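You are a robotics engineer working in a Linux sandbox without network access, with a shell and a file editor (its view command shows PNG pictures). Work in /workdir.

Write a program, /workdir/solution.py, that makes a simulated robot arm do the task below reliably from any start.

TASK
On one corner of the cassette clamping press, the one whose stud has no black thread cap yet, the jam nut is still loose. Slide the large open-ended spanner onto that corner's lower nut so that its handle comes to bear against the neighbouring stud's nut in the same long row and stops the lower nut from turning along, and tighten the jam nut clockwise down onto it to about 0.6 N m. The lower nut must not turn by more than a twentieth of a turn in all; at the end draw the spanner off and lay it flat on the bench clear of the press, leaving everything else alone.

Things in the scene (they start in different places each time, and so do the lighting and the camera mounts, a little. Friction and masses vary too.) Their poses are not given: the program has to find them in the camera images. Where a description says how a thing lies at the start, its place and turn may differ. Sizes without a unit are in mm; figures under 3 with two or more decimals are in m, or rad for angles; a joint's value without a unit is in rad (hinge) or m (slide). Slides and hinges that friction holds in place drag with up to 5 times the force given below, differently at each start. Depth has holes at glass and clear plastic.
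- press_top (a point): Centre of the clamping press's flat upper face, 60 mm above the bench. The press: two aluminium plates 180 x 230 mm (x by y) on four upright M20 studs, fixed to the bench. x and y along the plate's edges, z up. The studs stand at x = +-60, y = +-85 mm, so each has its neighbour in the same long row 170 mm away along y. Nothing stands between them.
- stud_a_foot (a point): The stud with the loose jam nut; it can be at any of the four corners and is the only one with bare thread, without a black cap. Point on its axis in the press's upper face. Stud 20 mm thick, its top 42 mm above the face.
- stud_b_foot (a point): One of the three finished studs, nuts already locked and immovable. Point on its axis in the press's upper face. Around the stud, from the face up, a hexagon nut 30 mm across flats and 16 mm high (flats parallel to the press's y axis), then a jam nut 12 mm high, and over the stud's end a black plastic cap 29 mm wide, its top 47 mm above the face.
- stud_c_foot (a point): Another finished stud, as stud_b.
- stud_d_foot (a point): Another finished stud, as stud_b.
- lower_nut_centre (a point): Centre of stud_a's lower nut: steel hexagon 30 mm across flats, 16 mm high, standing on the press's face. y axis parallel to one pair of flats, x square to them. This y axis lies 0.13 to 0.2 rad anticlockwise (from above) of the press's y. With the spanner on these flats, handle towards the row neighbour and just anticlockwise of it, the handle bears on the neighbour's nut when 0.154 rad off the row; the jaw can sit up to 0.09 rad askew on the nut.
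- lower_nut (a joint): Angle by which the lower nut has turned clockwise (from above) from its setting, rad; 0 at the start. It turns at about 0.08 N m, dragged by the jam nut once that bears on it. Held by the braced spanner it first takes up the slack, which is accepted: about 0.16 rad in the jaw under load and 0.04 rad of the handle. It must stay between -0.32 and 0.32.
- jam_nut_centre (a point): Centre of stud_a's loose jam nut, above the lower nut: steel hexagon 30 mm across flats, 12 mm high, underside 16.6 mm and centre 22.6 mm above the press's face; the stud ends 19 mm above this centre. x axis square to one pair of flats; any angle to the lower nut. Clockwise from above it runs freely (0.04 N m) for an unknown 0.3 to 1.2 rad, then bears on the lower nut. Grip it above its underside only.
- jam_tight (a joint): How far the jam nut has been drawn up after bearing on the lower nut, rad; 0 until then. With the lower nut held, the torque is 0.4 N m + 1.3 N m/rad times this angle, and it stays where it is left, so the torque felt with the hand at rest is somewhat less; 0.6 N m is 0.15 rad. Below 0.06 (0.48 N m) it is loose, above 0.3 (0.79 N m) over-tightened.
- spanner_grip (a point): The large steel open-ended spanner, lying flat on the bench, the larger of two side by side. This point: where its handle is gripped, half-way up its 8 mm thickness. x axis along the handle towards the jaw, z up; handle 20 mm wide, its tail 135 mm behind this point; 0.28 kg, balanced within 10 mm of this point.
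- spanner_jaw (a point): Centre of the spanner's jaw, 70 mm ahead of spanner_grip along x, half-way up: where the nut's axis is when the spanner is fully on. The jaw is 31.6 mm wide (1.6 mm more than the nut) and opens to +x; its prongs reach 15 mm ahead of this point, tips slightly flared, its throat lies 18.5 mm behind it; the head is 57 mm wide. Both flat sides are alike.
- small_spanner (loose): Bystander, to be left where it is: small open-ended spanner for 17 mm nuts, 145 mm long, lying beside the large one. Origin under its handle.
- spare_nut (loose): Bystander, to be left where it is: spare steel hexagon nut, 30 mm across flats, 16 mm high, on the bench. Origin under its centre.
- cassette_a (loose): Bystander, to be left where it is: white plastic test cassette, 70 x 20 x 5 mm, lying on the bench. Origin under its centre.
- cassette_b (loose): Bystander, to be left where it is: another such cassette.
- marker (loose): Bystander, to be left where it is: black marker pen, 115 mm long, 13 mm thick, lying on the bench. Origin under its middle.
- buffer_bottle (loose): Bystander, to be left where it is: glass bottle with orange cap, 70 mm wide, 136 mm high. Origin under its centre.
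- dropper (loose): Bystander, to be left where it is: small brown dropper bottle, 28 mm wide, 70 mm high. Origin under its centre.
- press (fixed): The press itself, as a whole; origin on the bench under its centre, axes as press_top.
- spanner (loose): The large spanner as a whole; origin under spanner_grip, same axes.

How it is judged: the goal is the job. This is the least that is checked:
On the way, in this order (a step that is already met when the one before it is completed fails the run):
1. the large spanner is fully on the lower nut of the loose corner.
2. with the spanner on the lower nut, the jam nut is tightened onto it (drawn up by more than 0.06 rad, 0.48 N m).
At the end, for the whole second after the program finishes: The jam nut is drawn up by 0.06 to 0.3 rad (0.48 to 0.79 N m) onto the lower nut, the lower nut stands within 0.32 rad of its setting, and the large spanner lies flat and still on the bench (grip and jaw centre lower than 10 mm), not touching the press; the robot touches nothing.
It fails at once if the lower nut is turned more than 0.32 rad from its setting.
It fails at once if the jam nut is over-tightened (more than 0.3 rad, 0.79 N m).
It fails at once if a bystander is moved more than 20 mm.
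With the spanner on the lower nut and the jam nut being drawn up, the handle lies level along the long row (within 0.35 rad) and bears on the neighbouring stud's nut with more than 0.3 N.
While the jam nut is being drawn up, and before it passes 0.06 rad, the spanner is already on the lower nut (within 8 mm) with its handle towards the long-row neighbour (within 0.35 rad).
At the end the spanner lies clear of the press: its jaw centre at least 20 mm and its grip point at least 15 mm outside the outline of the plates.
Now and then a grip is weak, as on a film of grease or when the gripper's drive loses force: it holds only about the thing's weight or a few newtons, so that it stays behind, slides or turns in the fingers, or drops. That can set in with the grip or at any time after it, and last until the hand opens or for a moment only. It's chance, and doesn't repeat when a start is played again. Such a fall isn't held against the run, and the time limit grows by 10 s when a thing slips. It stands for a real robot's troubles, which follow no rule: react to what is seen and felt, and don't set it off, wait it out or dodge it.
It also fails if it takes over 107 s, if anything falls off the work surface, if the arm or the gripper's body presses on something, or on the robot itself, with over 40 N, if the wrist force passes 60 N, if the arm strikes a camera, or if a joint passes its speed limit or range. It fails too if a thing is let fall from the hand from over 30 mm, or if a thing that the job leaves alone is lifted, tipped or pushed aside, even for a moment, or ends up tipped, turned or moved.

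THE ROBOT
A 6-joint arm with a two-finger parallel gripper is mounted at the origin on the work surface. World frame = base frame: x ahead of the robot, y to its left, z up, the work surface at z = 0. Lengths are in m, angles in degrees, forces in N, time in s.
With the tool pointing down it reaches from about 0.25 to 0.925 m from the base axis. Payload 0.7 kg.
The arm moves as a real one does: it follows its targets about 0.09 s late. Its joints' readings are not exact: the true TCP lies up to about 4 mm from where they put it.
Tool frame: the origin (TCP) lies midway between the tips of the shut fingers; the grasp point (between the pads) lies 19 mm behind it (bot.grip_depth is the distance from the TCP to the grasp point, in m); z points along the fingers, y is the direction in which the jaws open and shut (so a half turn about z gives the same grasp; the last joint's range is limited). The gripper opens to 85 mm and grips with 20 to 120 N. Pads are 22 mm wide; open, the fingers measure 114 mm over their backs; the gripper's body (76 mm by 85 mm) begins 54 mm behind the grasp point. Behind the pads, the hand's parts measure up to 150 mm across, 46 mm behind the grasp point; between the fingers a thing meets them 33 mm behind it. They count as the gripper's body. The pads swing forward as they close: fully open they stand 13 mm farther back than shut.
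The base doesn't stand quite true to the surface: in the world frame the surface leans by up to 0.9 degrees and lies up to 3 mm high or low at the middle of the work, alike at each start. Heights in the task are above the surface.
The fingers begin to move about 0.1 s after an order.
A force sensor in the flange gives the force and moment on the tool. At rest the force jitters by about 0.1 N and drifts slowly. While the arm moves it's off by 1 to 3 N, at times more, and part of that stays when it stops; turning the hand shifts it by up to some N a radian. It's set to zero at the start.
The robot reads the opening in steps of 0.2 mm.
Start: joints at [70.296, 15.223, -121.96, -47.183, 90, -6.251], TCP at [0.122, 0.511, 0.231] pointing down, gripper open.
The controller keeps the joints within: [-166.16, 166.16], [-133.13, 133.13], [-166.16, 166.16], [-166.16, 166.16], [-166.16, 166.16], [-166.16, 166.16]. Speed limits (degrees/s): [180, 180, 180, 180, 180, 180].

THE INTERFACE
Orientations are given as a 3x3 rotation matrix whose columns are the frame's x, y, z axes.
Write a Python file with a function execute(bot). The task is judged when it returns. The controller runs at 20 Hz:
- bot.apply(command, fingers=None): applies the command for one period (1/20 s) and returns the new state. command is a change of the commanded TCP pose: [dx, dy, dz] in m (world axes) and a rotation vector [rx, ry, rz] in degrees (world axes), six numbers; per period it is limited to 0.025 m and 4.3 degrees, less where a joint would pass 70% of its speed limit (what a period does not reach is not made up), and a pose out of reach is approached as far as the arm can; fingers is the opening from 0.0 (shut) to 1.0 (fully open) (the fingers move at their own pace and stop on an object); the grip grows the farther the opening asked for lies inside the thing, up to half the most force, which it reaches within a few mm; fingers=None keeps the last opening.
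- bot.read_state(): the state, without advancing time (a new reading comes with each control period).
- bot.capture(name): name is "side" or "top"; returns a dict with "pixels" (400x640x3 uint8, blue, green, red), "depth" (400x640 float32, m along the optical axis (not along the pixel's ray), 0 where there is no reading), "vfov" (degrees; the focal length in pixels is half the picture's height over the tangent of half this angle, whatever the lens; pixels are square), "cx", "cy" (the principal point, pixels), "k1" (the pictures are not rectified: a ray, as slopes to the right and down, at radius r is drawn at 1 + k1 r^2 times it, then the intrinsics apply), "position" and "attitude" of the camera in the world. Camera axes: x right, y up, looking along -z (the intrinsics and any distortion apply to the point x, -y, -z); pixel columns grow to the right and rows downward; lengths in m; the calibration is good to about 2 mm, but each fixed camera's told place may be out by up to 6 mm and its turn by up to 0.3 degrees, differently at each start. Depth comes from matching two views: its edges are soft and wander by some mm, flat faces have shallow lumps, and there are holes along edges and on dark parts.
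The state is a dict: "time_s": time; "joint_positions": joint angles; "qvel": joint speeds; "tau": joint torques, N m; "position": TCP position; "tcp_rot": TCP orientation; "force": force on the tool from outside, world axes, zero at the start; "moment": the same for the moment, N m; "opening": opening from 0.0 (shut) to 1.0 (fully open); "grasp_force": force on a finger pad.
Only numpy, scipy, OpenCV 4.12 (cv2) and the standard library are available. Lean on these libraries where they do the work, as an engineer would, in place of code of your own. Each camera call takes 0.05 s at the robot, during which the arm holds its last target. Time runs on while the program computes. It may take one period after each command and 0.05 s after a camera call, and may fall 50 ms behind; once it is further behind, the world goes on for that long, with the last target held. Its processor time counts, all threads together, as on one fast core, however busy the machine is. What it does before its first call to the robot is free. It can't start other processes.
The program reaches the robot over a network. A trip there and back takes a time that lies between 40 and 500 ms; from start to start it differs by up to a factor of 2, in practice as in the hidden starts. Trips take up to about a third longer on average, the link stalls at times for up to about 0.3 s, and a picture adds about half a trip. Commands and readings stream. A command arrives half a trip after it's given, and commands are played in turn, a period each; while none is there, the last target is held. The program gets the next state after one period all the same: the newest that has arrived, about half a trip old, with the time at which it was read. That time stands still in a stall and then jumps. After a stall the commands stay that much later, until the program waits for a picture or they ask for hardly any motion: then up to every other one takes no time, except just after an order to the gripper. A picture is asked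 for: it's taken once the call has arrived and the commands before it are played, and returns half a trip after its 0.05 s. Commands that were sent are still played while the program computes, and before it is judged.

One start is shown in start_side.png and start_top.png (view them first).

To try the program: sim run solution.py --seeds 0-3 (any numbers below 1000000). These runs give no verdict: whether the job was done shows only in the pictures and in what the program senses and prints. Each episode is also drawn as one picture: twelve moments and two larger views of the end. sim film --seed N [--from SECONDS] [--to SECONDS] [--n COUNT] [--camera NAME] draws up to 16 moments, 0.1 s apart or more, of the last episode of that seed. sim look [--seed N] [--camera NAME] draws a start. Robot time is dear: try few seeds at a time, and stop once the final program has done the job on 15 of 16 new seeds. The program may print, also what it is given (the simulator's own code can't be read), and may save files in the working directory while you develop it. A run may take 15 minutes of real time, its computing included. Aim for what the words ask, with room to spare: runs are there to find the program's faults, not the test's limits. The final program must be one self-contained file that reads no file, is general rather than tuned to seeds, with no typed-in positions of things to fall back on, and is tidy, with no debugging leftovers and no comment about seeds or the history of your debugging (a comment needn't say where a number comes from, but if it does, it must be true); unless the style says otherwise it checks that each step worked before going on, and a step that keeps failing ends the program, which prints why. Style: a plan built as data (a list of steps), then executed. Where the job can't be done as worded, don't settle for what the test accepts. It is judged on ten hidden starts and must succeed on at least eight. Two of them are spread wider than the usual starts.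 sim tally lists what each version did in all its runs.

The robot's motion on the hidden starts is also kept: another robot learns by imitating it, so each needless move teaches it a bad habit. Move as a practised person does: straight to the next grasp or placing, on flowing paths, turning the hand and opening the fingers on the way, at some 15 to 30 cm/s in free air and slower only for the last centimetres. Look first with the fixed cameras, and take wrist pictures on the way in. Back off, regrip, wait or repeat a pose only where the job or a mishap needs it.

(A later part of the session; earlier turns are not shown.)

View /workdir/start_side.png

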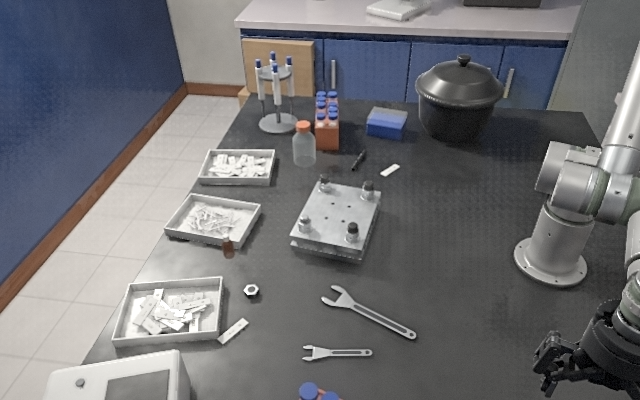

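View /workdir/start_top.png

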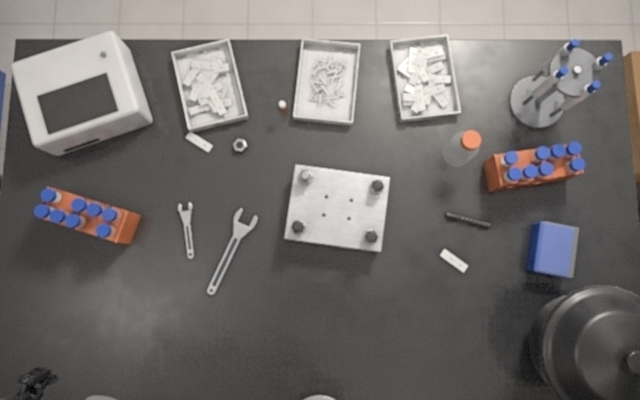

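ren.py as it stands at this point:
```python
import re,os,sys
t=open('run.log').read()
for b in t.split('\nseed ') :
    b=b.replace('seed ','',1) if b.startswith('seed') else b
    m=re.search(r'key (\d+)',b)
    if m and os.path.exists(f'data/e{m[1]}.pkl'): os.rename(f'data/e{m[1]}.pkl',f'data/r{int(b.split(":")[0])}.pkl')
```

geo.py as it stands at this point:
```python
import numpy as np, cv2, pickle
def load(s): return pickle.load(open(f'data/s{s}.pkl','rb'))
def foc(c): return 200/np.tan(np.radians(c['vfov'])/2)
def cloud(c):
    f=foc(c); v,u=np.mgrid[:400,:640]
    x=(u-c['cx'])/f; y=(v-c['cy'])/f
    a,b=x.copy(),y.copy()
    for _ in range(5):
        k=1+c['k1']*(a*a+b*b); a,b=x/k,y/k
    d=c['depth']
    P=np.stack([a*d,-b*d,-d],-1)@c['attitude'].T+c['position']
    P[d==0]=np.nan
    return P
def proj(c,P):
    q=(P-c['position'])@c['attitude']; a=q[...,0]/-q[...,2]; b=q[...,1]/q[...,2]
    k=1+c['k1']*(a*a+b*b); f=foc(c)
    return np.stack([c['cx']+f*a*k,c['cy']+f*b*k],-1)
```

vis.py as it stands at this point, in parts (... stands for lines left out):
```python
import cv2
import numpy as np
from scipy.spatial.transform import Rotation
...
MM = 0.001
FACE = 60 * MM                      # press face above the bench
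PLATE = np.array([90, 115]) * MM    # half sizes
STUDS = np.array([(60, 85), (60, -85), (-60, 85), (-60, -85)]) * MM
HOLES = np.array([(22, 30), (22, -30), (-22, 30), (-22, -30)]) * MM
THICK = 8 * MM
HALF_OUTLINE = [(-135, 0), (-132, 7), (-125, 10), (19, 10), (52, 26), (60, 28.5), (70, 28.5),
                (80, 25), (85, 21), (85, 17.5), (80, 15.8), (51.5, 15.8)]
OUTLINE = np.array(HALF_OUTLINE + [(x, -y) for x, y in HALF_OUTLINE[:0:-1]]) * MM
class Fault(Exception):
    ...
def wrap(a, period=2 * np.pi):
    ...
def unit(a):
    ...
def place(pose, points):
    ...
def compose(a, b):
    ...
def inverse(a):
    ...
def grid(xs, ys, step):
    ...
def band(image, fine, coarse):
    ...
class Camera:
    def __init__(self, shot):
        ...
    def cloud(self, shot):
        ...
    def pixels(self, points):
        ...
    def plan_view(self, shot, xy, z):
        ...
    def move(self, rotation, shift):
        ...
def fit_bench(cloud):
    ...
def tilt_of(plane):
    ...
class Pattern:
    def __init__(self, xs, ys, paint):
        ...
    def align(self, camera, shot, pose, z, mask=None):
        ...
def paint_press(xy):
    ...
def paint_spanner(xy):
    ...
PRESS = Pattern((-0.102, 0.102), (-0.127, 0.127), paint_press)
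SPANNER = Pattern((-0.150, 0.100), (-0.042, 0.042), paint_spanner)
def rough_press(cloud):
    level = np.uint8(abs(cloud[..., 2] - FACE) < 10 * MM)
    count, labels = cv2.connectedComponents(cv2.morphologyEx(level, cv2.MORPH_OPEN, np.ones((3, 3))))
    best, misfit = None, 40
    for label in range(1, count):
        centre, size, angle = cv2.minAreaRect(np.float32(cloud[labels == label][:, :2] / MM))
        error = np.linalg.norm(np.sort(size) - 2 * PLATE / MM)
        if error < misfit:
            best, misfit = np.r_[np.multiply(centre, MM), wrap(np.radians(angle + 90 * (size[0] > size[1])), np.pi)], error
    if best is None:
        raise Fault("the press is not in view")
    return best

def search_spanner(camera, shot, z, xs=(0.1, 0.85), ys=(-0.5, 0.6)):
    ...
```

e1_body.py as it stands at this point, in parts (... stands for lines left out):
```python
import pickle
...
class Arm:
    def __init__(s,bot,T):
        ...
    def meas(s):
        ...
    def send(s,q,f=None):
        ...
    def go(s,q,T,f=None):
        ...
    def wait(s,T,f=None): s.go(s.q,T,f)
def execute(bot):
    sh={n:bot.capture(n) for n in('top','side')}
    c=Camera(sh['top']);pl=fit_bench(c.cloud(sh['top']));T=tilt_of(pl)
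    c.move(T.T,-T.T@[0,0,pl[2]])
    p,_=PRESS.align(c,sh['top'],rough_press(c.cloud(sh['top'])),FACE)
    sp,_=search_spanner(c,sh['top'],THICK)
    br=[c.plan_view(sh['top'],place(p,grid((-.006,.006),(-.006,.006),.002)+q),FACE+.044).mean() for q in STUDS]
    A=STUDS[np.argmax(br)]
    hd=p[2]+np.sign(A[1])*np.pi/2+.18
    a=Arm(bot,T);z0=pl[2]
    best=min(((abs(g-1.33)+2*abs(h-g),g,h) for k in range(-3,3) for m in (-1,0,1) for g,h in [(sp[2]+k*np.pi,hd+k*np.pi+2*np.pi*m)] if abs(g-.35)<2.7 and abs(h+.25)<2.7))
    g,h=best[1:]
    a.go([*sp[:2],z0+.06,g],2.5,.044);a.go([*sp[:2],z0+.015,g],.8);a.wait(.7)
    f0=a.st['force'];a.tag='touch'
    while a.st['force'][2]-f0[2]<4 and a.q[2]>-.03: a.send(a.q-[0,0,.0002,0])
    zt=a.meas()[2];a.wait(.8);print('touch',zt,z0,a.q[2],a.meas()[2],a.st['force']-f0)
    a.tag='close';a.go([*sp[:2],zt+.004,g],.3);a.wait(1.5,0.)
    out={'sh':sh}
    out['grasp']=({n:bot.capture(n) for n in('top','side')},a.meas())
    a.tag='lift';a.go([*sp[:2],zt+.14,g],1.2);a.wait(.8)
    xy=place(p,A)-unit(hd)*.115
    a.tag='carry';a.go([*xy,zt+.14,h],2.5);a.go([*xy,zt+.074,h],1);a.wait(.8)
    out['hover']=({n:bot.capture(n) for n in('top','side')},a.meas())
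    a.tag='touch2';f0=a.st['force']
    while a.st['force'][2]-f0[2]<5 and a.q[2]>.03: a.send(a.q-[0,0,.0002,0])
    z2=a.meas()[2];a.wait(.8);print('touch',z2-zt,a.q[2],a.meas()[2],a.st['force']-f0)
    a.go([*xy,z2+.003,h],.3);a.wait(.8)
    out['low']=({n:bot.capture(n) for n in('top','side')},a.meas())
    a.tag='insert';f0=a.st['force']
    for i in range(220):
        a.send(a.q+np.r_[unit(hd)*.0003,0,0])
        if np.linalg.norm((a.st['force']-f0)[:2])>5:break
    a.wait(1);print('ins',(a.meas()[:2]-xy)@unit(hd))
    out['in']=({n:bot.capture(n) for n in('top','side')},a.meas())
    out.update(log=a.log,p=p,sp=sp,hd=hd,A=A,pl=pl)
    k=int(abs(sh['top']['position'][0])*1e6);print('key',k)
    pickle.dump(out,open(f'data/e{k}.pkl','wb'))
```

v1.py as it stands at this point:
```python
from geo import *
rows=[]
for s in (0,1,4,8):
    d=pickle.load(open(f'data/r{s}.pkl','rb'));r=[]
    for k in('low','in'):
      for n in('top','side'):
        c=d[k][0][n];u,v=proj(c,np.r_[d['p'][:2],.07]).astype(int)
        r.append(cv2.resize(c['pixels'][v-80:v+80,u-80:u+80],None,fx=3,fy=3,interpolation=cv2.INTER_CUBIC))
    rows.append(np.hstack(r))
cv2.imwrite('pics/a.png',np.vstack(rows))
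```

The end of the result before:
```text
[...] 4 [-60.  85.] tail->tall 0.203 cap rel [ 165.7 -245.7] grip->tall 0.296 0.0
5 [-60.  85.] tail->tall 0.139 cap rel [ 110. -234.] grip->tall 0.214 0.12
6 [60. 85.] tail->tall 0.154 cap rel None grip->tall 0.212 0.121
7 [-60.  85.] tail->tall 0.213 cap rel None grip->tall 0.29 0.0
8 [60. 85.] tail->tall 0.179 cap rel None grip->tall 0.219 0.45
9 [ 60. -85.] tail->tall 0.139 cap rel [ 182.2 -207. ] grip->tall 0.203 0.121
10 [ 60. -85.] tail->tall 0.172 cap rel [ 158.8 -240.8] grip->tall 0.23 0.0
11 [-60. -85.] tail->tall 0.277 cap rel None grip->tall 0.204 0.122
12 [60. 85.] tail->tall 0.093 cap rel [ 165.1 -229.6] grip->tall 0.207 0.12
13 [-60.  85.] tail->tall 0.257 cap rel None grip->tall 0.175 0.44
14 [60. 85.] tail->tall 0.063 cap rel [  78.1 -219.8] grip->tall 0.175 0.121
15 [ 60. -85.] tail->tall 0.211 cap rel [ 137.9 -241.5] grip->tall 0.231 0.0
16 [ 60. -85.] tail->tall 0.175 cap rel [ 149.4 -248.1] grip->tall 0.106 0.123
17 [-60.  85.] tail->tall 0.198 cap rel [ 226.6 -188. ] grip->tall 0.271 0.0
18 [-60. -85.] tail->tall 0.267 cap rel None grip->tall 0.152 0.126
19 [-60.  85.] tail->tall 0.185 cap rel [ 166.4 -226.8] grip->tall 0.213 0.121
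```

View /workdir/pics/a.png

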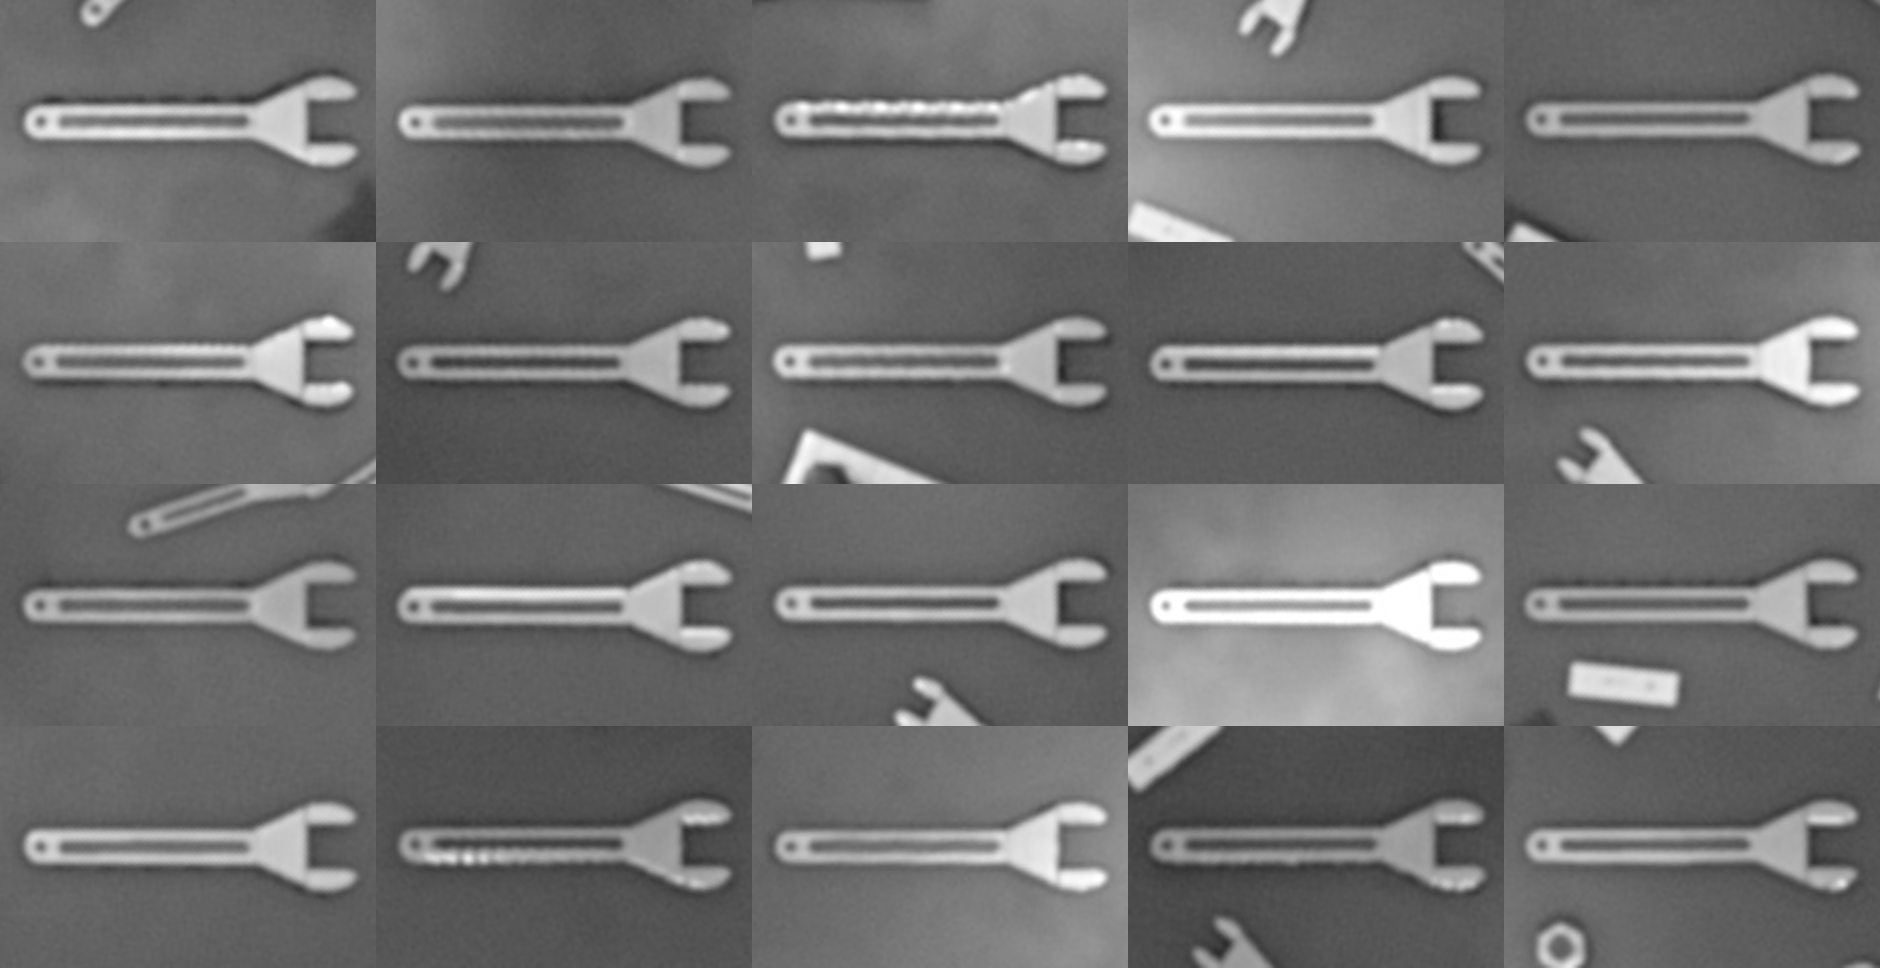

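```bash
cd /workdir; cat > solution.py <<'E'
"""Counter-hold the press's lower nut with the large spanner and tighten the jam nut by hand.

Everything is worked out in the bench frame: the base frame leaned to match the bench, with z = 0 on
the bench. A flat pose is (x, y, heading); a hand pose is (x, y, z, heading) with the fingers pointing
down. Units are m, rad, N and s.
"""
from collections import Counter, deque, namedtuple

import cv2
import numpy as np
from scipy.spatial.transform import Rotation

cv2.setNumThreads(1)
MM = 0.001

# The press
FACE = 60 * MM
PLATE = np.array([90, 115]) * MM
STUDS = np.array([(60, 85), (60, -85), (-60, 85), (-60, -85)]) * MM
HOLE = np.array([22, 30]) * MM
CAP_TOP = FACE + 47 * MM
JAM_UNDERSIDE = FACE + 16.6 * MM

# The spanner, in the frame of its grip point
THICK, HANDLE, JAW = 8 * MM, 20 * MM, 70 * MM
HALF_OUTLINE = [(-135, 0), (-132, 7), (-125, 10), (19, 10), (52, 26), (60, 28.5), (70, 28.5),
                (80, 25), (85, 21), (85, 17.5), (80, 15.8), (51.5, 15.8)]
OUTLINE = np.array(HALF_OUTLINE + [(x, -y) for x, y in HALF_OUTLINE[:0:-1]]) * MM
GRIP = np.array([-3 * MM, 0, 0])      # a little behind the grip point, clear of the widening head
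TAIL = np.array([-100 * MM, 0])       # the part of the handle that shows from above beside the hand

# The robot
PERIOD = 0.05
STROKE, FINGER = 85 * MM, 14.5 * MM
SENSOR_TO_TIP = 0.19
WRIST_RANGE = np.radians(155)

# The job
FAST, NEAR, TURN_RATE = 0.27, 0.12, np.radians(78)
CARRY_Z = 0.14
TIP_GAP = 1.3 * MM                    # fingertips above whatever the spanner lies on
SLIDE_GAP = 2.5 * MM                  # spanner above the face while it slides
STAND_OFF = 33 * MM                   # jaw centre from the stud when the prongs are clear of the nuts
SWING_CLEAR, SWING_ENTER, SWING_SEAT = 0.2, 0.175, 0.162    # handle off the row
TORQUE, TORQUE_KNEE, TORQUE_PER_RAD = 0.61, 0.4, 1.3


class Mishap(Exception):
    """A step did not have the result it should have."""


# ---------------------------------------------------------------- plane geometry

def wrap(angle, period=2 * np.pi):
    return (angle + period / 2) % period - period / 2


def unit(angle):
    return np.array([np.cos(angle), np.sin(angle)])


def place(pose, points):
    """Points given in the frame of a flat pose, in the outer frame."""
    c, s = unit(pose[2])
    return np.asarray(points) @ np.array([[c, s], [-s, c]]) + pose[:2]


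def compose(a, b):
    return np.r_[place(a, b[:2]), a[2] + b[2]]


def inverse(a):
    return np.r_[place(np.r_[0, 0, -a[2]], -a[:2]), -a[2]]


def flat(hand):
    return hand[[0, 1, 3]]


def at_height(pose, z):
    return np.r_[pose[:2], z, pose[-1]]


def grid(xs, ys, step):
    return np.stack(np.meshgrid(np.arange(xs[0], xs[1] + step / 2, step),
                                np.arange(ys[0], ys[1] + step / 2, step)), -1)


def pad_setback(opening):
    """How far the pads stand behind the TCP: they swing on an arc, 13 mm back when fully open."""
    link, pivot = 57 * MM, 6.3 * MM
    return link - np.sqrt(link ** 2 - (opening / 2 - pivot) ** 2)


# ---------------------------------------------------------------- seeing

def band_pass(image, fine, coarse):
    image = np.float32(image)
    return cv2.GaussianBlur(image, (0, 0), fine) - cv2.GaussianBlur(image, (0, 0), coarse)


def lean_of(slope):
    return Rotation.from_rotvec([slope[1], -slope[0], 0]).as_matrix()


class Camera:
    """A fixed camera with its latest picture, placed so that the bench it sees is z = 0."""

    def __init__(self, bot, name):
        self.bot, self.name = bot, name
        shot = self.look()
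        self.origin, self.axes = np.array(shot["position"]), np.array(shot["attitude"])
        rows, cols = self.depth.shape
        self.focal = rows / 2 / np.tan(np.radians(shot["vfov"]) / 2)
        self.centre, self.k1 = np.array([shot["cx"], shot["cy"]]), shot["k1"]
        slopes = drawn = (grid((0, cols - 1), (0, rows - 1), 2) - self.centre) / self.focal
        for _ in range(2):
            slopes = drawn / self.stretch(slopes)
        self.rays = np.dstack([slopes * [1, -1], -np.ones(slopes.shape[:2])])
        self.bench = self.fit_bench()
        back = lean_of(self.bench).T
        self.origin, self.axes = back @ (self.origin - [0, 0, self.bench[2]]), back @ self.axes

    def look(self):
        shot = self.bot.capture(self.name)
        self.grey = np.float32(cv2.cvtColor(shot["pixels"], cv2.COLOR_BGR2GRAY))
        self.depth = shot["depth"]
        return shot

    def stretch(self, slopes):
        return 1 + self.k1 * (slopes ** 2).sum(-1, keepdims=True)

    def shift(self, change):
        """Move the camera, and so all that it sees, by a flat pose."""
        self.origin = np.r_[place(change, self.origin[:2]), self.origin[2]]
        self.axes = Rotation.from_rotvec([0, 0, change[2]]).as_matrix() @ self.axes

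    def cloud(self):
        """A point for every other pixel; those without a reading are put far below the bench."""
        depth = self.depth[::2, ::2]
        points = (self.rays * depth[..., None]) @ self.axes.T + self.origin
        points[depth == 0] = -1
        return points

    def fit_bench(self):
        """The plane z = a x + b y + c through the flat ground within the arm's reach."""
        p = self.cloud()[::2, ::2].reshape(-1, 3)
        p = p[(abs(np.hypot(p[:, 0], p[:, 1]) - 0.5) < 0.3) & (p[:, 0] > 0.15) & (abs(p[:, 2]) < 0.04)]
        terms = np.c_[p[:, :2], np.ones(len(p))]
        near = abs(p[:, 2] - np.median(p[:, 2])) < 12 * MM
        for tolerance in (8, 6, 5, 5):
            plane = np.linalg.lstsq(terms[near], p[near, 2], rcond=None)[0]
            near = abs(terms @ plane - p[:, 2]) < tolerance * MM
        return plane

    def plan_view(self, xy, z):
        """The picture's grey values at a grid of points on the level z."""
        q = (np.dstack([xy, np.broadcast_to(z, xy.shape[:2])]) - self.origin) @ self.axes
        slopes = q[..., :2] * [1, -1] / -q[..., 2:]
        pixels = np.float32(self.centre + self.focal * slopes * self.stretch(slopes))
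        return cv2.remap(self.grey, pixels, None, cv2.INTER_CUBIC, borderMode=cv2.BORDER_REPLICATE)


class Pattern:
    """The light and dark of a flat thing, at 1 mm a pixel, and the part of it that is relied on."""

    def __init__(self, xs, ys, paint, trusted=None):
        self.xy = grid(xs, ys, MM)
        rim = np.array([-MM, MM]) / 3
        fine = np.float32(paint(grid(xs + rim, ys + rim, MM / 3)))
        self.shade = cv2.resize(fine, self.xy.shape[1::-1], interpolation=cv2.INTER_AREA)
        self.model = band_pass(self.shade, 1.8, 4)
        self.mask = np.uint8(trusted(self.xy) if trusted else np.ones_like(self.shade))

    def align(self, camera, pose, z, reach=(6, 6), motion=cv2.MOTION_EUCLIDEAN):
        """The best match within reach (mm) of a pose, and its correlation."""
        corner = np.r_[self.xy[0, 0], 0]
        margin = np.array(reach) * MM
        wide = grid(*zip(self.xy[0, 0] - margin, self.xy[-1, -1] + margin), MM)
        seen = band_pass(camera.plan_view(place(pose, wide), z), 0.7, 4)
        response = cv2.matchTemplate(seen, self.model, cv2.TM_CCOEFF_NORMED, mask=self.mask)
        offset = cv2.minMaxLoc(np.nan_to_num(response, posinf=0))[3]
        pose = compose(pose, np.r_[np.array(offset) * MM - margin, 0])
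        for _ in range(2):
            seen = band_pass(camera.plan_view(place(pose, self.xy), z), 0.7, 4)
            try:
                score, w = cv2.findTransformECC(seen, self.model, np.eye(2, 3, dtype=np.float32), motion,
                                                (3, 20, 1e-4), self.mask, 1)
            except cv2.error:
                return pose, 0.0
            warp = np.r_[w[:, 2] * MM, np.arctan2(w[1, 0], w[0, 0])]
            pose = compose(pose, compose(corner, compose(inverse(warp), inverse(corner))))
        return pose, score


def paint_press(xy):
    return (abs(xy) < PLATE).all(-1) & (np.linalg.norm(abs(xy) - HOLE, axis=-1) > 4 * MM)


def paint_spanner(xy):
    image = np.zeros(xy.shape[:2], np.uint8)
    step = xy[0, 1, 0] - xy[0, 0, 0]
    cv2.fillPoly(image, [np.int32(np.round((OUTLINE - xy[0, 0]) / step * 16))], 1, shift=4)
    x, y = xy[..., 0] / MM, xy[..., 1] / MM
    slot, eye = (abs(y) < 4) & (x > -111) & (x < 13.5), np.hypot(x + 124, y) < 3.8
    image[slot | eye] = 0
    return image


def handle_between(start, end):
    return lambda xy: (abs(xy[..., 1]) < 7.5 * MM) & (xy[..., 0] > start) & (xy[..., 0] < end)


PRESS = Pattern((-0.102, 0.102), (-0.127, 0.127), paint_press)
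PRESS_HOLES = Pattern((-0.04, 0.04), (-0.048, 0.048), paint_press)
SPANNER = Pattern((-0.15, 0.1), (-0.042, 0.042), paint_spanner)
SPANNER_TAIL = Pattern((-0.15, -0.06), (-0.02, 0.02), paint_spanner, handle_between(-0.132, -0.08))


def find_press(camera):
    """The plate-sized patch at the height of the face, refined on its edges and then on its holes."""
    cloud = camera.cloud()
    level = np.uint8(abs(cloud[..., 2] - FACE) < 10 * MM)
    count, labels = cv2.connectedComponents(cv2.morphologyEx(level, cv2.MORPH_OPEN, np.ones((3, 3))))
    boxes = [cv2.minAreaRect(np.float32(cloud[labels == k][:, :2])) for k in range(1, count)]
    if not boxes:
        raise Mishap("the press is not in view")
    centre, size, angle = min(boxes, key=lambda box: np.linalg.norm(np.sort(box[1]) - 2 * PLATE))
    pose = np.r_[centre, wrap(np.radians(angle + 90 * (size[0] > size[1])), np.pi)]
    pose, score = PRESS.align(camera, pose, FACE)
    if score < 0.5:
        raise Mishap("the press is not in view")
    centred, score = PRESS_HOLES.align(camera, pose, FACE, (3, 3), cv2.MOTION_TRANSLATION)
    return centred if score > 0.7 else pose


def find_bare_stud(camera, press):
    top = grid((-6 * MM, 6 * MM), (-6 * MM, 6 * MM), 2 * MM)
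    shades = [camera.plan_view(place(press, top + stud), CAP_TOP - 3 * MM).mean() for stud in STUDS]
    if max(shades) < 1.15 * sorted(shades)[-2]:
        raise Mishap("no stud stands out as bare")
    return STUDS[np.argmax(shades)]


def find_spanner(camera):
    """Search the bench for the large spanner's bright outline at every heading."""
    step, radius = 4 * MM, 0.144
    xy = grid((0.15, 0.85), (-0.45, 0.6), step)
    seen = band_pass(np.log(camera.plan_view(xy, THICK).clip(0) + 20), 0.5, 2.5).clip(-0.25, 0.25)
    model = band_pass(SPANNER.shade, 2.8, 10)
    window = grid((-radius, radius), (-radius, radius), step)
    peaks = []
    for angle in np.radians(np.arange(0, 360, 5)):
        lookup = np.float32((place(np.r_[0, 0, -angle], window) - SPANNER.xy[0, 0]) / MM)
        response = cv2.filter2D(seen, -1, cv2.remap(model, lookup, None, cv2.INTER_LINEAR))
        _, peak, _, (col, row) = cv2.minMaxLoc(response)
        peaks.append((peak, *xy[row, col], angle))
    matches = [SPANNER.align(camera, np.array(p[1:]), THICK) for p in sorted(peaks)[-4:]]
    return max(matches, key=lambda match: match[1])


class Clutter:
    """A plan of the bench that tells how far any point is from the things on it, the spanner aside."""
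    STEP = 2.5 * MM

    def __init__(self, camera, spanner):
        self.xy = grid((0.15, 0.85), (-0.45, 0.6), self.STEP)
        view = np.uint8(camera.plan_view(self.xy, 3 * MM).clip(1, 255))
        ratio = cv2.blur(view, (2, 2)) / cv2.medianBlur(view, 41)
        taken = np.uint8((ratio > 1.25) | (ratio < 0.6))
        points = camera.cloud().reshape(-1, 3)
        cells = self.cells(points[points[:, 2] > 14 * MM, :2])
        taken[cells[:, 1], cells[:, 0]] = 1
        own = np.zeros_like(taken)
        cv2.fillPoly(own, [self.cells(place(spanner, OUTLINE))], 1)
        taken[cv2.dilate(own, np.ones((7, 7))) > 0] = 0
        taken[[0, -1]] = taken[:, [0, -1]] = 1
        self.distance = cv2.distanceTransform(1 - taken, cv2.DIST_L2, 5) * self.STEP

    def cells(self, points):
        last = np.array(self.xy.shape[1::-1]) - 1
        return np.int32(np.round((points - self.xy[0, 0]) / self.STEP).clip(0, last))

    def room(self, points):
        cells = self.cells(points)
        return self.distance[cells[..., 1], cells[..., 0]]

    def free_beside(self, spanner, side):
        """How far from the handle's axis the bench is free where a finger comes down."""
        strip = grid((-0.02, 0.014), (0.016, 0.06), MM)
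        blocked = (self.room(place(spanner, strip * [1, side])) == 0).any(1)
        return strip[np.argmax(blocked) if blocked.any() else -1, 0, 1]

    def resting_place(self, spanner):
        """The free place for the spanner that is quickest to get to from a pose."""
        spots = self.xy[::4, ::4].reshape(-1, 2)
        spots = spots[abs(np.linalg.norm(spots, axis=1) - 0.52) < 0.17]
        body = np.r_[OUTLINE, grid((-0.12, 0.03), (0, 0), 0.015)[0], [(0, 0.04), (0, -0.04)]]
        options = []
        for turn in np.radians([0, -20, 20, -45, 45]):
            pose = np.r_[0, 0, spanner[2] + turn]
            room = self.room(spots[:, None] + place(pose, body)).min(1)
            cost = np.linalg.norm(spots - spanner[:2], axis=1) + 0.1 * abs(turn) + 20 * (0.04 - room).clip(0)
            options.append((cost.min(), *spots[cost.argmin()], pose[2]))
        return np.array(min(options)[1:])


# ---------------------------------------------------------------- moving and feeling

class Arm:
    """Streams hand poses in the bench frame and keeps the latest readings in the same frame."""

    def __init__(self, bot, start, lean, bench_z):
        self.bot, self.lean, self.bench_z = bot, lean, bench_z
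        self.target = np.zeros(4)
        self.read(start)
        self.target, self.attitude = self.pose.copy(), start["tcp_rot"]
        self.wrenches = deque([self.wrench], maxlen=4)

    def read(self, state):
        x_axis = self.lean.T @ state["tcp_rot"][:, 0]
        heading = self.target[3] + wrap(np.arctan2(x_axis[1], x_axis[0]) - self.target[3])
        self.pose = np.r_[self.lean.T @ state["position"] - [0, 0, self.bench_z], heading]
        self.wrench = np.r_[self.lean.T @ state["force"], self.lean.T @ state["moment"]]
        self.opening, self.squeeze = state["opening"] * STROKE, state["grasp_force"]
        self.time = state["time_s"]

    def send(self, target, opening=None):
        c, s = unit(target[3])
        attitude = self.lean @ np.array([[c, s, 0], [s, -c, 0], [0, 0, -1]])
        change = np.r_[self.lean @ (target - self.target)[:3],
                       Rotation.from_matrix(attitude @ self.attitude.T).as_rotvec(degrees=True)]
        self.target, self.attitude = np.array(target), attitude
        self.read(self.bot.apply(change, None if opening is None else opening / STROKE))
        self.wrenches.append(self.wrench)

    def hold(self, seconds, opening=None, until=lambda: False):
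        for _ in range(round(seconds / PERIOD)):
            self.send(self.target, opening)
            if until():
                return True
        return False

    def felt(self):
        return np.mean(self.wrenches, 0)

    def side_force(self, zero):
        """Level force at the fingertips, taken from the moments, which drift less than the forces."""
        return np.array([zero[4] - self.wrench[4], self.wrench[3] - zero[3]]) / SENSOR_TO_TIP

    def glide(self, *legs, opening=None, watch=None, blend=0.45):
        """Follow (pose, speed) legs in one movement, with the corners rounded and soft ends."""
        steps, previous = [], self.target
        for pose, speed in legs:
            change = pose - previous
            seconds = max(np.linalg.norm(change[:3]) / speed, abs(change[3]) / TURN_RATE)
            count = max(int(np.ceil(seconds / PERIOD)), 1)
            steps += [change / count] * count
            previous = pose
        window = np.hanning(round(blend / PERIOD) + 2)[1:-1]
        for step in np.apply_along_axis(np.convolve, 0, np.array(steps), window / window.sum()):
            self.send(self.target + step, opening)
            if watch:
                watch()

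    def touch_down(self, travel, force=4.0):
        """Sink until something is felt; the height of the touch, or None if there was none.

        The target never leads the latest reading by much, which bounds the force whatever the delay.
        """
        start, zero = self.target[2], None
        for _ in range(round(8 / PERIOD)):
            z = max(self.target[2] - 0.012 * PERIOD, min(self.pose[2], start) - 2.4 * MM)
            self.send(at_height(self.target, min(z, self.target[2])))
            if zero is None or self.pose[2] > start + 2 * MM:
                zero = self.felt()[2]
            if self.wrench[2] - zero > force:
                return self.pose[2]
            if self.pose[2] < start - travel:
                break
        return None

    def rezero_height(self, error):
        self.bench_z += error
        self.target[2] -= error
        self.pose[2] -= error


def wrist_allows(pose):
    """Whether the last joint can give the hand this heading at this place."""
    return abs(np.arctan2(pose[1], pose[0]) - 0.11 - pose[-1]) < WRIST_RANGE


def equivalents(pose, period):
    """The same flat pose turned by whole periods, as far as the wrist allows."""
    turned = [np.r_[pose[:2], wrap(pose[2], period) + k * period] for k in range(-2, 3)]
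    return [p for p in turned if wrist_allows(p)]


# ---------------------------------------------------------------- the job

class Job:
    """What is known about the scene, and the steps that the plan is made of."""

    def __init__(self, bot):
        self.bot = bot
        self.start = bot.read_state()
        self.arm = None
        self.touched_bench = False
        self.tight = False

    def on_nut(self, swing, back=0.0):
        """The spanner's pose with its handle `swing` off the row and its jaw `back` from the stud."""
        heading = self.row + swing
        return np.r_[self.stud - (JAW + back) * unit(heading), heading]

    def hand_for(self, spanner, z, heading=None):
        """The hand pose that puts the held spanner at a pose, its underside at z."""
        hand = compose(spanner, inverse(self.in_hand))
        near = self.arm.target[3] if heading is None else heading
        return np.r_[hand[:2], z + TIP_GAP, near + wrap(hand[2] - near)]

    def check_held(self):
        if self.arm.opening < HANDLE - 7 * MM:
            raise Mishap("the spanner is not between the fingers")

    def survey(self):
        self.top, side = Camera(self.bot, "top"), Camera(self.bot, "side")
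        seen, score = find_spanner(self.top)
        if score < 0.65:
            raise Mishap("the large spanner is not in view")
        # Each camera is a few mm out; half-way between their two opinions is nearer the truth.
        other, score = SPANNER.align(side, seen, THICK, (20, 20))
        self.spanner = (seen + other) / 2 if score > 0.65 else seen
        self.top.shift(compose(self.spanner, inverse(seen)))
        self.press = find_press(self.top)
        corner = find_bare_stud(self.top, self.press)
        self.stud = place(self.press, corner)
        self.row = self.press[2] + np.sign(corner[1]) * np.pi / 2
        self.clutter = Clutter(self.top, self.spanner)
        bench = (self.top.bench + side.bench) / 2
        level = bench @ np.r_[(self.spanner[:2] + self.press[:2]) / 2, 1]
        bench_z = bench[2] - level + np.clip(level, -3 * MM, 3 * MM)
        self.arm = Arm(self.bot, self.start, lean_of(bench), bench_z)

    def pick_spanner(self):
        arm = self.arm
        left, right = (np.clip((HANDLE / 2 + self.clutter.free_beside(self.spanner, side) - FINGER) / 2,
                               15 * MM, 21 * MM) for side in (1, -1))
        opening = left + right
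        grip = compose(self.spanner, GRIP + [0, (left - right) / 2, 0])
        goal = self.on_nut(SWING_CLEAR, STAND_OFF)
        _, grip, self.press_heading = min(
            ((abs(g[2] - arm.target[3]) + 2 * abs(h[2] - g[2]), g, h[2])
             for g in equivalents(grip, np.pi) for h in equivalents(goal + [0, 0, g[2] - grip[2]], 2 * np.pi)),
            key=lambda option: option[0])
        arm.glide((at_height(grip, 0.09), FAST), (at_height(grip, 0.03), 0.17), (at_height(grip, 5 * MM), 0.07),
                  opening=opening)
        touch = arm.touch_down(18 * MM)
        if touch is None:
            raise Mishap("the fingers did not meet the bench")
        arm.rezero_height(touch + pad_setback(opening))
        arm.glide((at_height(grip, TIP_GAP), NEAR), blend=0.15)
        self.close_on_spanner()
        self.in_hand = np.r_[-GRIP[0] * unit(self.spanner[2] - grip[2]), self.spanner[2] - grip[2]]
        self.picked_heading = self.spanner[2]

    def close_on_spanner(self):
        arm = self.arm
        arm.hold(2.0, 0.0, until=lambda: arm.opening < HANDLE + MM and arm.squeeze > 20)
        if abs(arm.opening - HANDLE) > 5 * MM:
            raise Mishap(f"the fingers closed to {arm.opening / MM:.0f} mm, not on the handle")

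    def carry_to_press(self):
        arm = self.arm
        hover = self.hand_for(self.on_nut(SWING_CLEAR, STAND_OFF), CAP_TOP + 10 * MM, self.press_heading)
        arm.glide((at_height(arm.target, CARRY_Z), FAST), (hover, FAST), watch=self.check_held, blend=0.55)
        arm.hold(0.15)

    def sight_spanner(self):
        """See the held spanner and the press with the same camera, so that the camera's error drops out."""
        arm = self.arm
        self.top.look()
        arm.read(self.bot.read_state())
        self.check_held()
        expected = compose(flat(arm.pose), self.in_hand)
        seen, score = SPANNER_TAIL.align(self.top, expected, arm.pose[2] - TIP_GAP + THICK, (22, 14),
                                         cv2.MOTION_TRANSLATION)
        if score < 0.7:
            raise Mishap("the spanner does not sit level in the hand")
        error = seen[:2] - expected[:2]
        # The camera's offset shows directly across the handle; along it, it adds to the slide in the
        # hand that the same offset caused when the spanner was picked.
        along, across = unit(expected[2]), unit(expected[2] + np.pi / 2)
        rows = np.array([across, along - unit(self.picked_heading)])
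        offset = np.linalg.solve(rows.T @ rows + 0.1 * np.eye(2), rows.T @ [error @ across, error @ along])
        offset += across * ((error - offset) @ across)
        self.correct_view(-offset)
        self.in_hand = compose(inverse(flat(arm.pose)), seen - np.r_[offset, 0])

    def correct_view(self, shift):
        self.top.shift(np.r_[shift, 0])
        self.stud = self.stud + shift
        self.press = self.press + np.r_[shift, 0]

    def slide_on(self):
        arm = self.arm
        z = FACE + SLIDE_GAP
        clear = self.on_nut(SWING_CLEAR, STAND_OFF)
        entry = 27 * MM
        arm.glide((self.hand_for(clear, CAP_TOP), NEAR), (self.hand_for(clear, z + 8 * MM), NEAR),
                  (self.hand_for(self.on_nut(SWING_ENTER, STAND_OFF - 2 * MM), z), 0.05),
                  (self.hand_for(self.on_nut(SWING_ENTER, entry), z), 0.03), watch=self.check_held, blend=0.35)
        along, across = unit(self.row + SWING_ENTER), unit(self.row + SWING_ENTER + np.pi / 2)
        back, zero, blocked = entry, arm.felt(), 0
        for _ in range(round(15 / PERIOD)):
            gap = (self.stud - place(compose(flat(arm.pose), self.in_hand), [JAW, 0])) @ along
            if gap > entry + MM:
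                zero = arm.felt()
            force = arm.side_force(zero)
            self.stud = self.stud + across * (force @ across) * 0.4 * MM * PERIOD
            resistance = -force @ along
            if gap < 2.5 * MM and (resistance > 2 or gap < -1.5 * MM):
                break
            if resistance > 6:
                blocked += 1
                if blocked > 4:
                    raise Mishap("the jaw does not go onto the nut")
                self.stud = self.stud + across * np.sign(arm.wrench[5] - zero[5]) * 1.2 * MM
                back = gap + 2 * MM
                arm.glide((self.hand_for(self.on_nut(SWING_ENTER, back), z), 0.03), blend=0.2)
                arm.hold(1.0, until=lambda: -arm.side_force(zero) @ along < 1.5)
            lead = 7 * MM if 6 * MM < gap < 17 * MM and resistance < 2 else 3.5 * MM
            back = min(back, max(back - 0.025 * PERIOD, min(gap, entry) - lead, -2.3 * MM))
            swing = np.interp(back, [0, 15 * MM], [SWING_SEAT, SWING_ENTER])
            arm.send(self.hand_for(self.on_nut(swing, back), z))
            self.check_held()
        else:
            raise Mishap("the jaw does not go onto the nut")
        self.stud = self.stud - along * (gap + 1.2 * MM)

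    def leave_on_nut(self):
        arm = self.arm
        arm.glide((self.hand_for(self.on_nut(SWING_SEAT, -0.5 * MM), FACE + 1.5 * MM), NEAR), blend=0.1)
        touch = arm.touch_down(5 * MM, 2.5)
        if touch is not None:
            arm.rezero_height(touch - FACE - TIP_GAP)
        arm.send(at_height(arm.target, FACE + TIP_GAP), 36 * MM)
        arm.hold(0.2)
        self.top.look()
        seat = self.on_nut(SWING_SEAT)
        seen, score = SPANNER_TAIL.align(self.top, seat, FACE + THICK, (15, 8), cv2.MOTION_TRANSLATION)
        miss = place(inverse(seat), seen[:2])
        print("seat", miss / MM, score)
        if score < 0.6 or miss[0] < -3.5 * MM:
            raise Mishap("the spanner is not fully on the nut")

    def grip_jam_nut(self):
        """Close along the handle's line, where the stud's place is least sure, and give way to the nut."""
        arm = self.arm
        grip = min(equivalents(np.r_[self.stud, self.row + SWING_SEAT + np.pi / 2], np.pi),
                   key=lambda g: abs(g[2] - 0.6))
        opening = 52 * MM
        above = CAP_TOP + 8 * MM
        arm.glide((at_height(arm.target, above), 0.17), (at_height(grip, above), FAST),
                  (at_height(grip, JAM_UNDERSIDE + 1.7 * MM), 0.08), opening=opening)
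        arm.hold(1.0, until=lambda: arm.pose[2] < arm.target[2] + 2 * MM)
        self.zero = arm.felt()
        for _ in range(round(3 / PERIOD)):
            opening = max(opening - 0.03 * PERIOD, 15 * MM)
            arm.send(self.centred(arm.target), opening)
            if arm.squeeze > 40:
                break
        if not 24 * MM < arm.opening < 36 * MM:
            raise Mishap(f"the fingers closed to {arm.opening / MM:.0f} mm, not on the jam nut")

    def centred(self, target):
        return target + np.r_[self.arm.side_force(self.zero) * 0.3 * MM * PERIOD, 0, 0]

    def tighten(self):
        arm = self.arm
        for _ in range(round(20 / PERIOD)):
            torque = arm.wrench[5] - self.zero[5]
            if torque > TORQUE - 0.02:
                break
            lead = (TORQUE - max(torque, TORQUE_KNEE)) / TORQUE_PER_RAD
            heading = min(arm.target[3], max(arm.target[3] - 0.6 * PERIOD, arm.pose[3] - lead))
            target = self.centred(np.r_[arm.target[:3], heading])
            if not wrist_allows(target):
                raise Mishap("the wrist ran out of turn")
            arm.send(target, 0.0)
        arm.hold(1.0)
        self.stud_felt = arm.pose[:2]
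        arm.hold(1.0, 52 * MM)
        self.tight = True

    def regrip_spanner(self):
        arm = self.arm
        seat = self.on_nut(0.156, -0.5 * MM)
        grip = min(equivalents(compose(seat, GRIP), np.pi), key=lambda g: abs(g[2] - arm.target[3]))
        above = CAP_TOP + 8 * MM
        arm.glide((at_height(arm.target, above), 0.15), (at_height(grip, above), FAST),
                  (at_height(grip, FACE + TIP_GAP), 0.1))
        self.close_on_spanner()
        self.in_hand = compose(inverse(grip), seat)

    def draw_off(self):
        arm = self.arm
        off = self.on_nut(0.16, 20 * MM)
        clear = self.on_nut(SWING_CLEAR, STAND_OFF + 2 * MM)
        self.rest = self.clutter.resting_place(clear)
        rest = self.hand_for(self.rest, CAP_TOP + 15 * MM)
        arm.glide((self.hand_for(off, FACE + 2 * MM), 0.05), (self.hand_for(clear, FACE + 3 * MM), 0.06),
                  (self.hand_for(clear, FACE + 10 * MM), 0.06),
                  (self.hand_for(clear, CAP_TOP + 20 * MM), 0.17), (rest, FAST),
                  (at_height(rest, 0.03), FAST), (at_height(rest, TIP_GAP + 3 * MM), 0.08),
                  watch=self.check_held, blend=0.4)

    def lay_down(self):
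        arm = self.arm
        touch = arm.touch_down(10 * MM)
        if touch is None:
            raise Mishap("the spanner did not meet the bench")
        arm.send(at_height(arm.target, touch), 45 * MM)
        arm.hold(0.3)
        arm.glide((at_height(arm.target, 0.1), FAST))
        self.top.look()


def execute(bot):
    job = Job(bot)
    for name in "survey pick_spanner carry_to_press sight_spanner slide_on leave_on_nut grip_jam_nut tighten regrip_spanner draw_off lay_down".split():
        try:
            getattr(job, name)()
        except Mishap as e:
            print(name, e)
            return
E
cat > wrap.py <<'E'

# ---- development wrapper
import pickle, sys
np.set_printoptions(precision=2,suppress=True,linewidth=200)
_exec=execute
class Proxy:
    def __init__(s,bot): s.b=bot;s.log=[];s.pics=[];s.grip_depth=bot.grip_depth;s.last=None;s.job=None;s.t0=None
    def ctx(s):
        f=sys._getframe(2);tag='';
        while f:
            o=f.f_locals.get('self')
            if isinstance(o,Job): s.job=o;tag=f.f_code.co_name
            f=f.f_back
        return tag
    def read_state(s): return s.b.read_state()
    def capture(s,n):
        r=s.b.capture(n);s.pics.append((s.ctx(),n,r,s.b.read_state()));return r
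    def apply(s,c,f=None):
        tag=s.ctx()
        if 'inject' in globals(): c,f=inject(s,tag,c,f)
        st=s.b.apply(c,f);a=s.job.arm;a.read(st)
        if tag!=s.last: print(f'[{st["time_s"]:.1f} {tag}]',end=' ');s.last=tag;s.t0=st['time_s']
        s.log.append((tag,st['time_s'],a.target.copy(),a.pose.copy(),st['force'],st['moment'],st['opening']*85,st['grasp_force'],st['joint_positions']))
        return st
def execute(bot):
    p=Proxy(bot)
    try: _exec(p)
    finally:
        k=int(abs(p.pics[0][2]['position'][0])*1e6);print('key',k)
        j={k:v for k,v in vars(p.job).items() if isinstance(v,(np.ndarray,float,bool))}
        pickle.dump(dict(log=p.log,pics=p.pics,job=j,cam=(p.job.top.origin,p.job.top.axes)),open(f'data/e{k}.pkl','wb'))
E
cat > go.sh <<'E'
cat solution.py wrap.py $2 > dev.py; sim run dev.py --seeds $1 | tee run.log; python3 ren.py
E
cat > an7.py <<'E'
from solution import *
from geo import load
import time
np.set_printoptions(precision=1,suppress=True,linewidth=200);ims=[]
class B:
    def __init__(s,d):s.d=d
    def capture(s,n):return s.d[n+'0']
    def read_state(s):return s.d['s']
for s in range(20):
    j=Job(B(load(s)));t=time.process_time();j.survey();t=time.process_time()-t
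    r=j.clutter.resting_place(j.on_nut(.2,.035));c=j.clutter
    print(s,round(t,2),j.top.origin*1e3,[round(c.free_beside(j.spanner,k)*1e3) for k in(1,-1)],r*[1e3,1e3,57.3])
    im=cv2.cvtColor(j.top.plan_view(c.xy,.003).clip(0,255).astype(np.uint8),cv2.COLOR_GRAY2BGR);im[c.distance==0,2]=255
    cv2.polylines(im,[c.cells(place(r,OUTLINE)),c.cells(place(j.on_nut(.2,.035),OUTLINE))],True,(0,255,0));ims.append(im[::-1])
cv2.imwrite('pics/a.png',np.vstack([np.hstack(ims[i*7:i*7+7]+[ims[0]]*(i==2)) for i in range(3)]))
print(load(0)['s'])
E
python3 an7.py
```

View /workdir/pics/a.png

```text
0 0.26 [ 373.9  -23.1 1206. ] [60, 60] [380.  -90.  -81.3]
1 0.26 [ 359.9  -11.1 1225.8] [60, 60] [ 340.  -110.   106.2]
2 0.26 [ 376.6    8.  1227.4] [60, 60] [360.  -60.  -90.2]
3 0.27 [ 383.4  -12.7 1229.6] [60, 60] [ 380.  -150.   -70.3]
4 0.26 [ 360.6  -25.3 1234.6] [60, 60] [380.  -80.   95.3]
5 0.27 [ 371.4   -0.6 1215.4] [60, 60] [ 400.  -150.   106.3]
6 0.26 [ 398.2  -29.2 1215.9] [60, 60] [610.  130.  115.8]
7 0.27 [ 364.5  -22.1 1214.7] [60, 60] [360.  -50.  104.7]
8 0.27 [ 389.5   -5.2 1220.1] [60, 60] [360.  -70.  109.6]
9 0.27 [ 369.   -12.5 1229. ] [60, 60] [380.  -60.  -89.2]
10 0.27 [ 394.   -13.2 1238.4] [60, 55] [350.  -50.  -84.7]
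11 0.27 [ 370.   -21.2 1239.4] [60, 60] [370.  -10.  -87.2]
12 0.28 [ 383.1   -3.4 1219.5] [58, 60] [670.   70.   97.8]
13 0.26 [ 395.1  -14.8 1225.3] [60, 60] [340.  -90.  109.2]
14 0.25 [ 393.1  -17.4 1224.7] [60, 60] [ 380. -130.  112.]
15 0.26 [ 362.9   -6.9 1231.4] [60, 60] [340.  -90.  -75.4]
16 0.26 [ 376.6  -38.  1228. ] [60, 60] [370.  -70.  -82.9]
17 0.27 [ 398.1    0.2 1217.8] [60, 60] [ 350.  -100.    87.4]
18 0.27 [ 378.8  -25.5 1241.2] [60, 60] [390.  -20.  -73.9]
19 0.27 [ 395.8  -20.1 1228.1] [60, 60] [ 340. -120.  103.]
{'time_s': 0.0, 'joint_positions': array([  70.3,   15.3, -122. ,  -47.2,   90. ,   -6.3]), 'qvel': array([ 0.1, -0.1, -0.1, -0. , -0.2, -0. ]), 'tau': array([  0.2, -21.8,   9.1,  -2.5,   0. ,   0. ]), 'position': array([0.1, 0.5, 0.2]), 'tcp_rot': array([[ 0.2,  1. , -0. ],
       [ 1. , -0.2, -0. ],
       [-0. , -0. , -1. ]]), 'force': array([0., 0., 0.]), 'moment': array([-0., -0.,  0.]), 'grasp_force': 0.0, 'opening': 1.0003747072599531}
```

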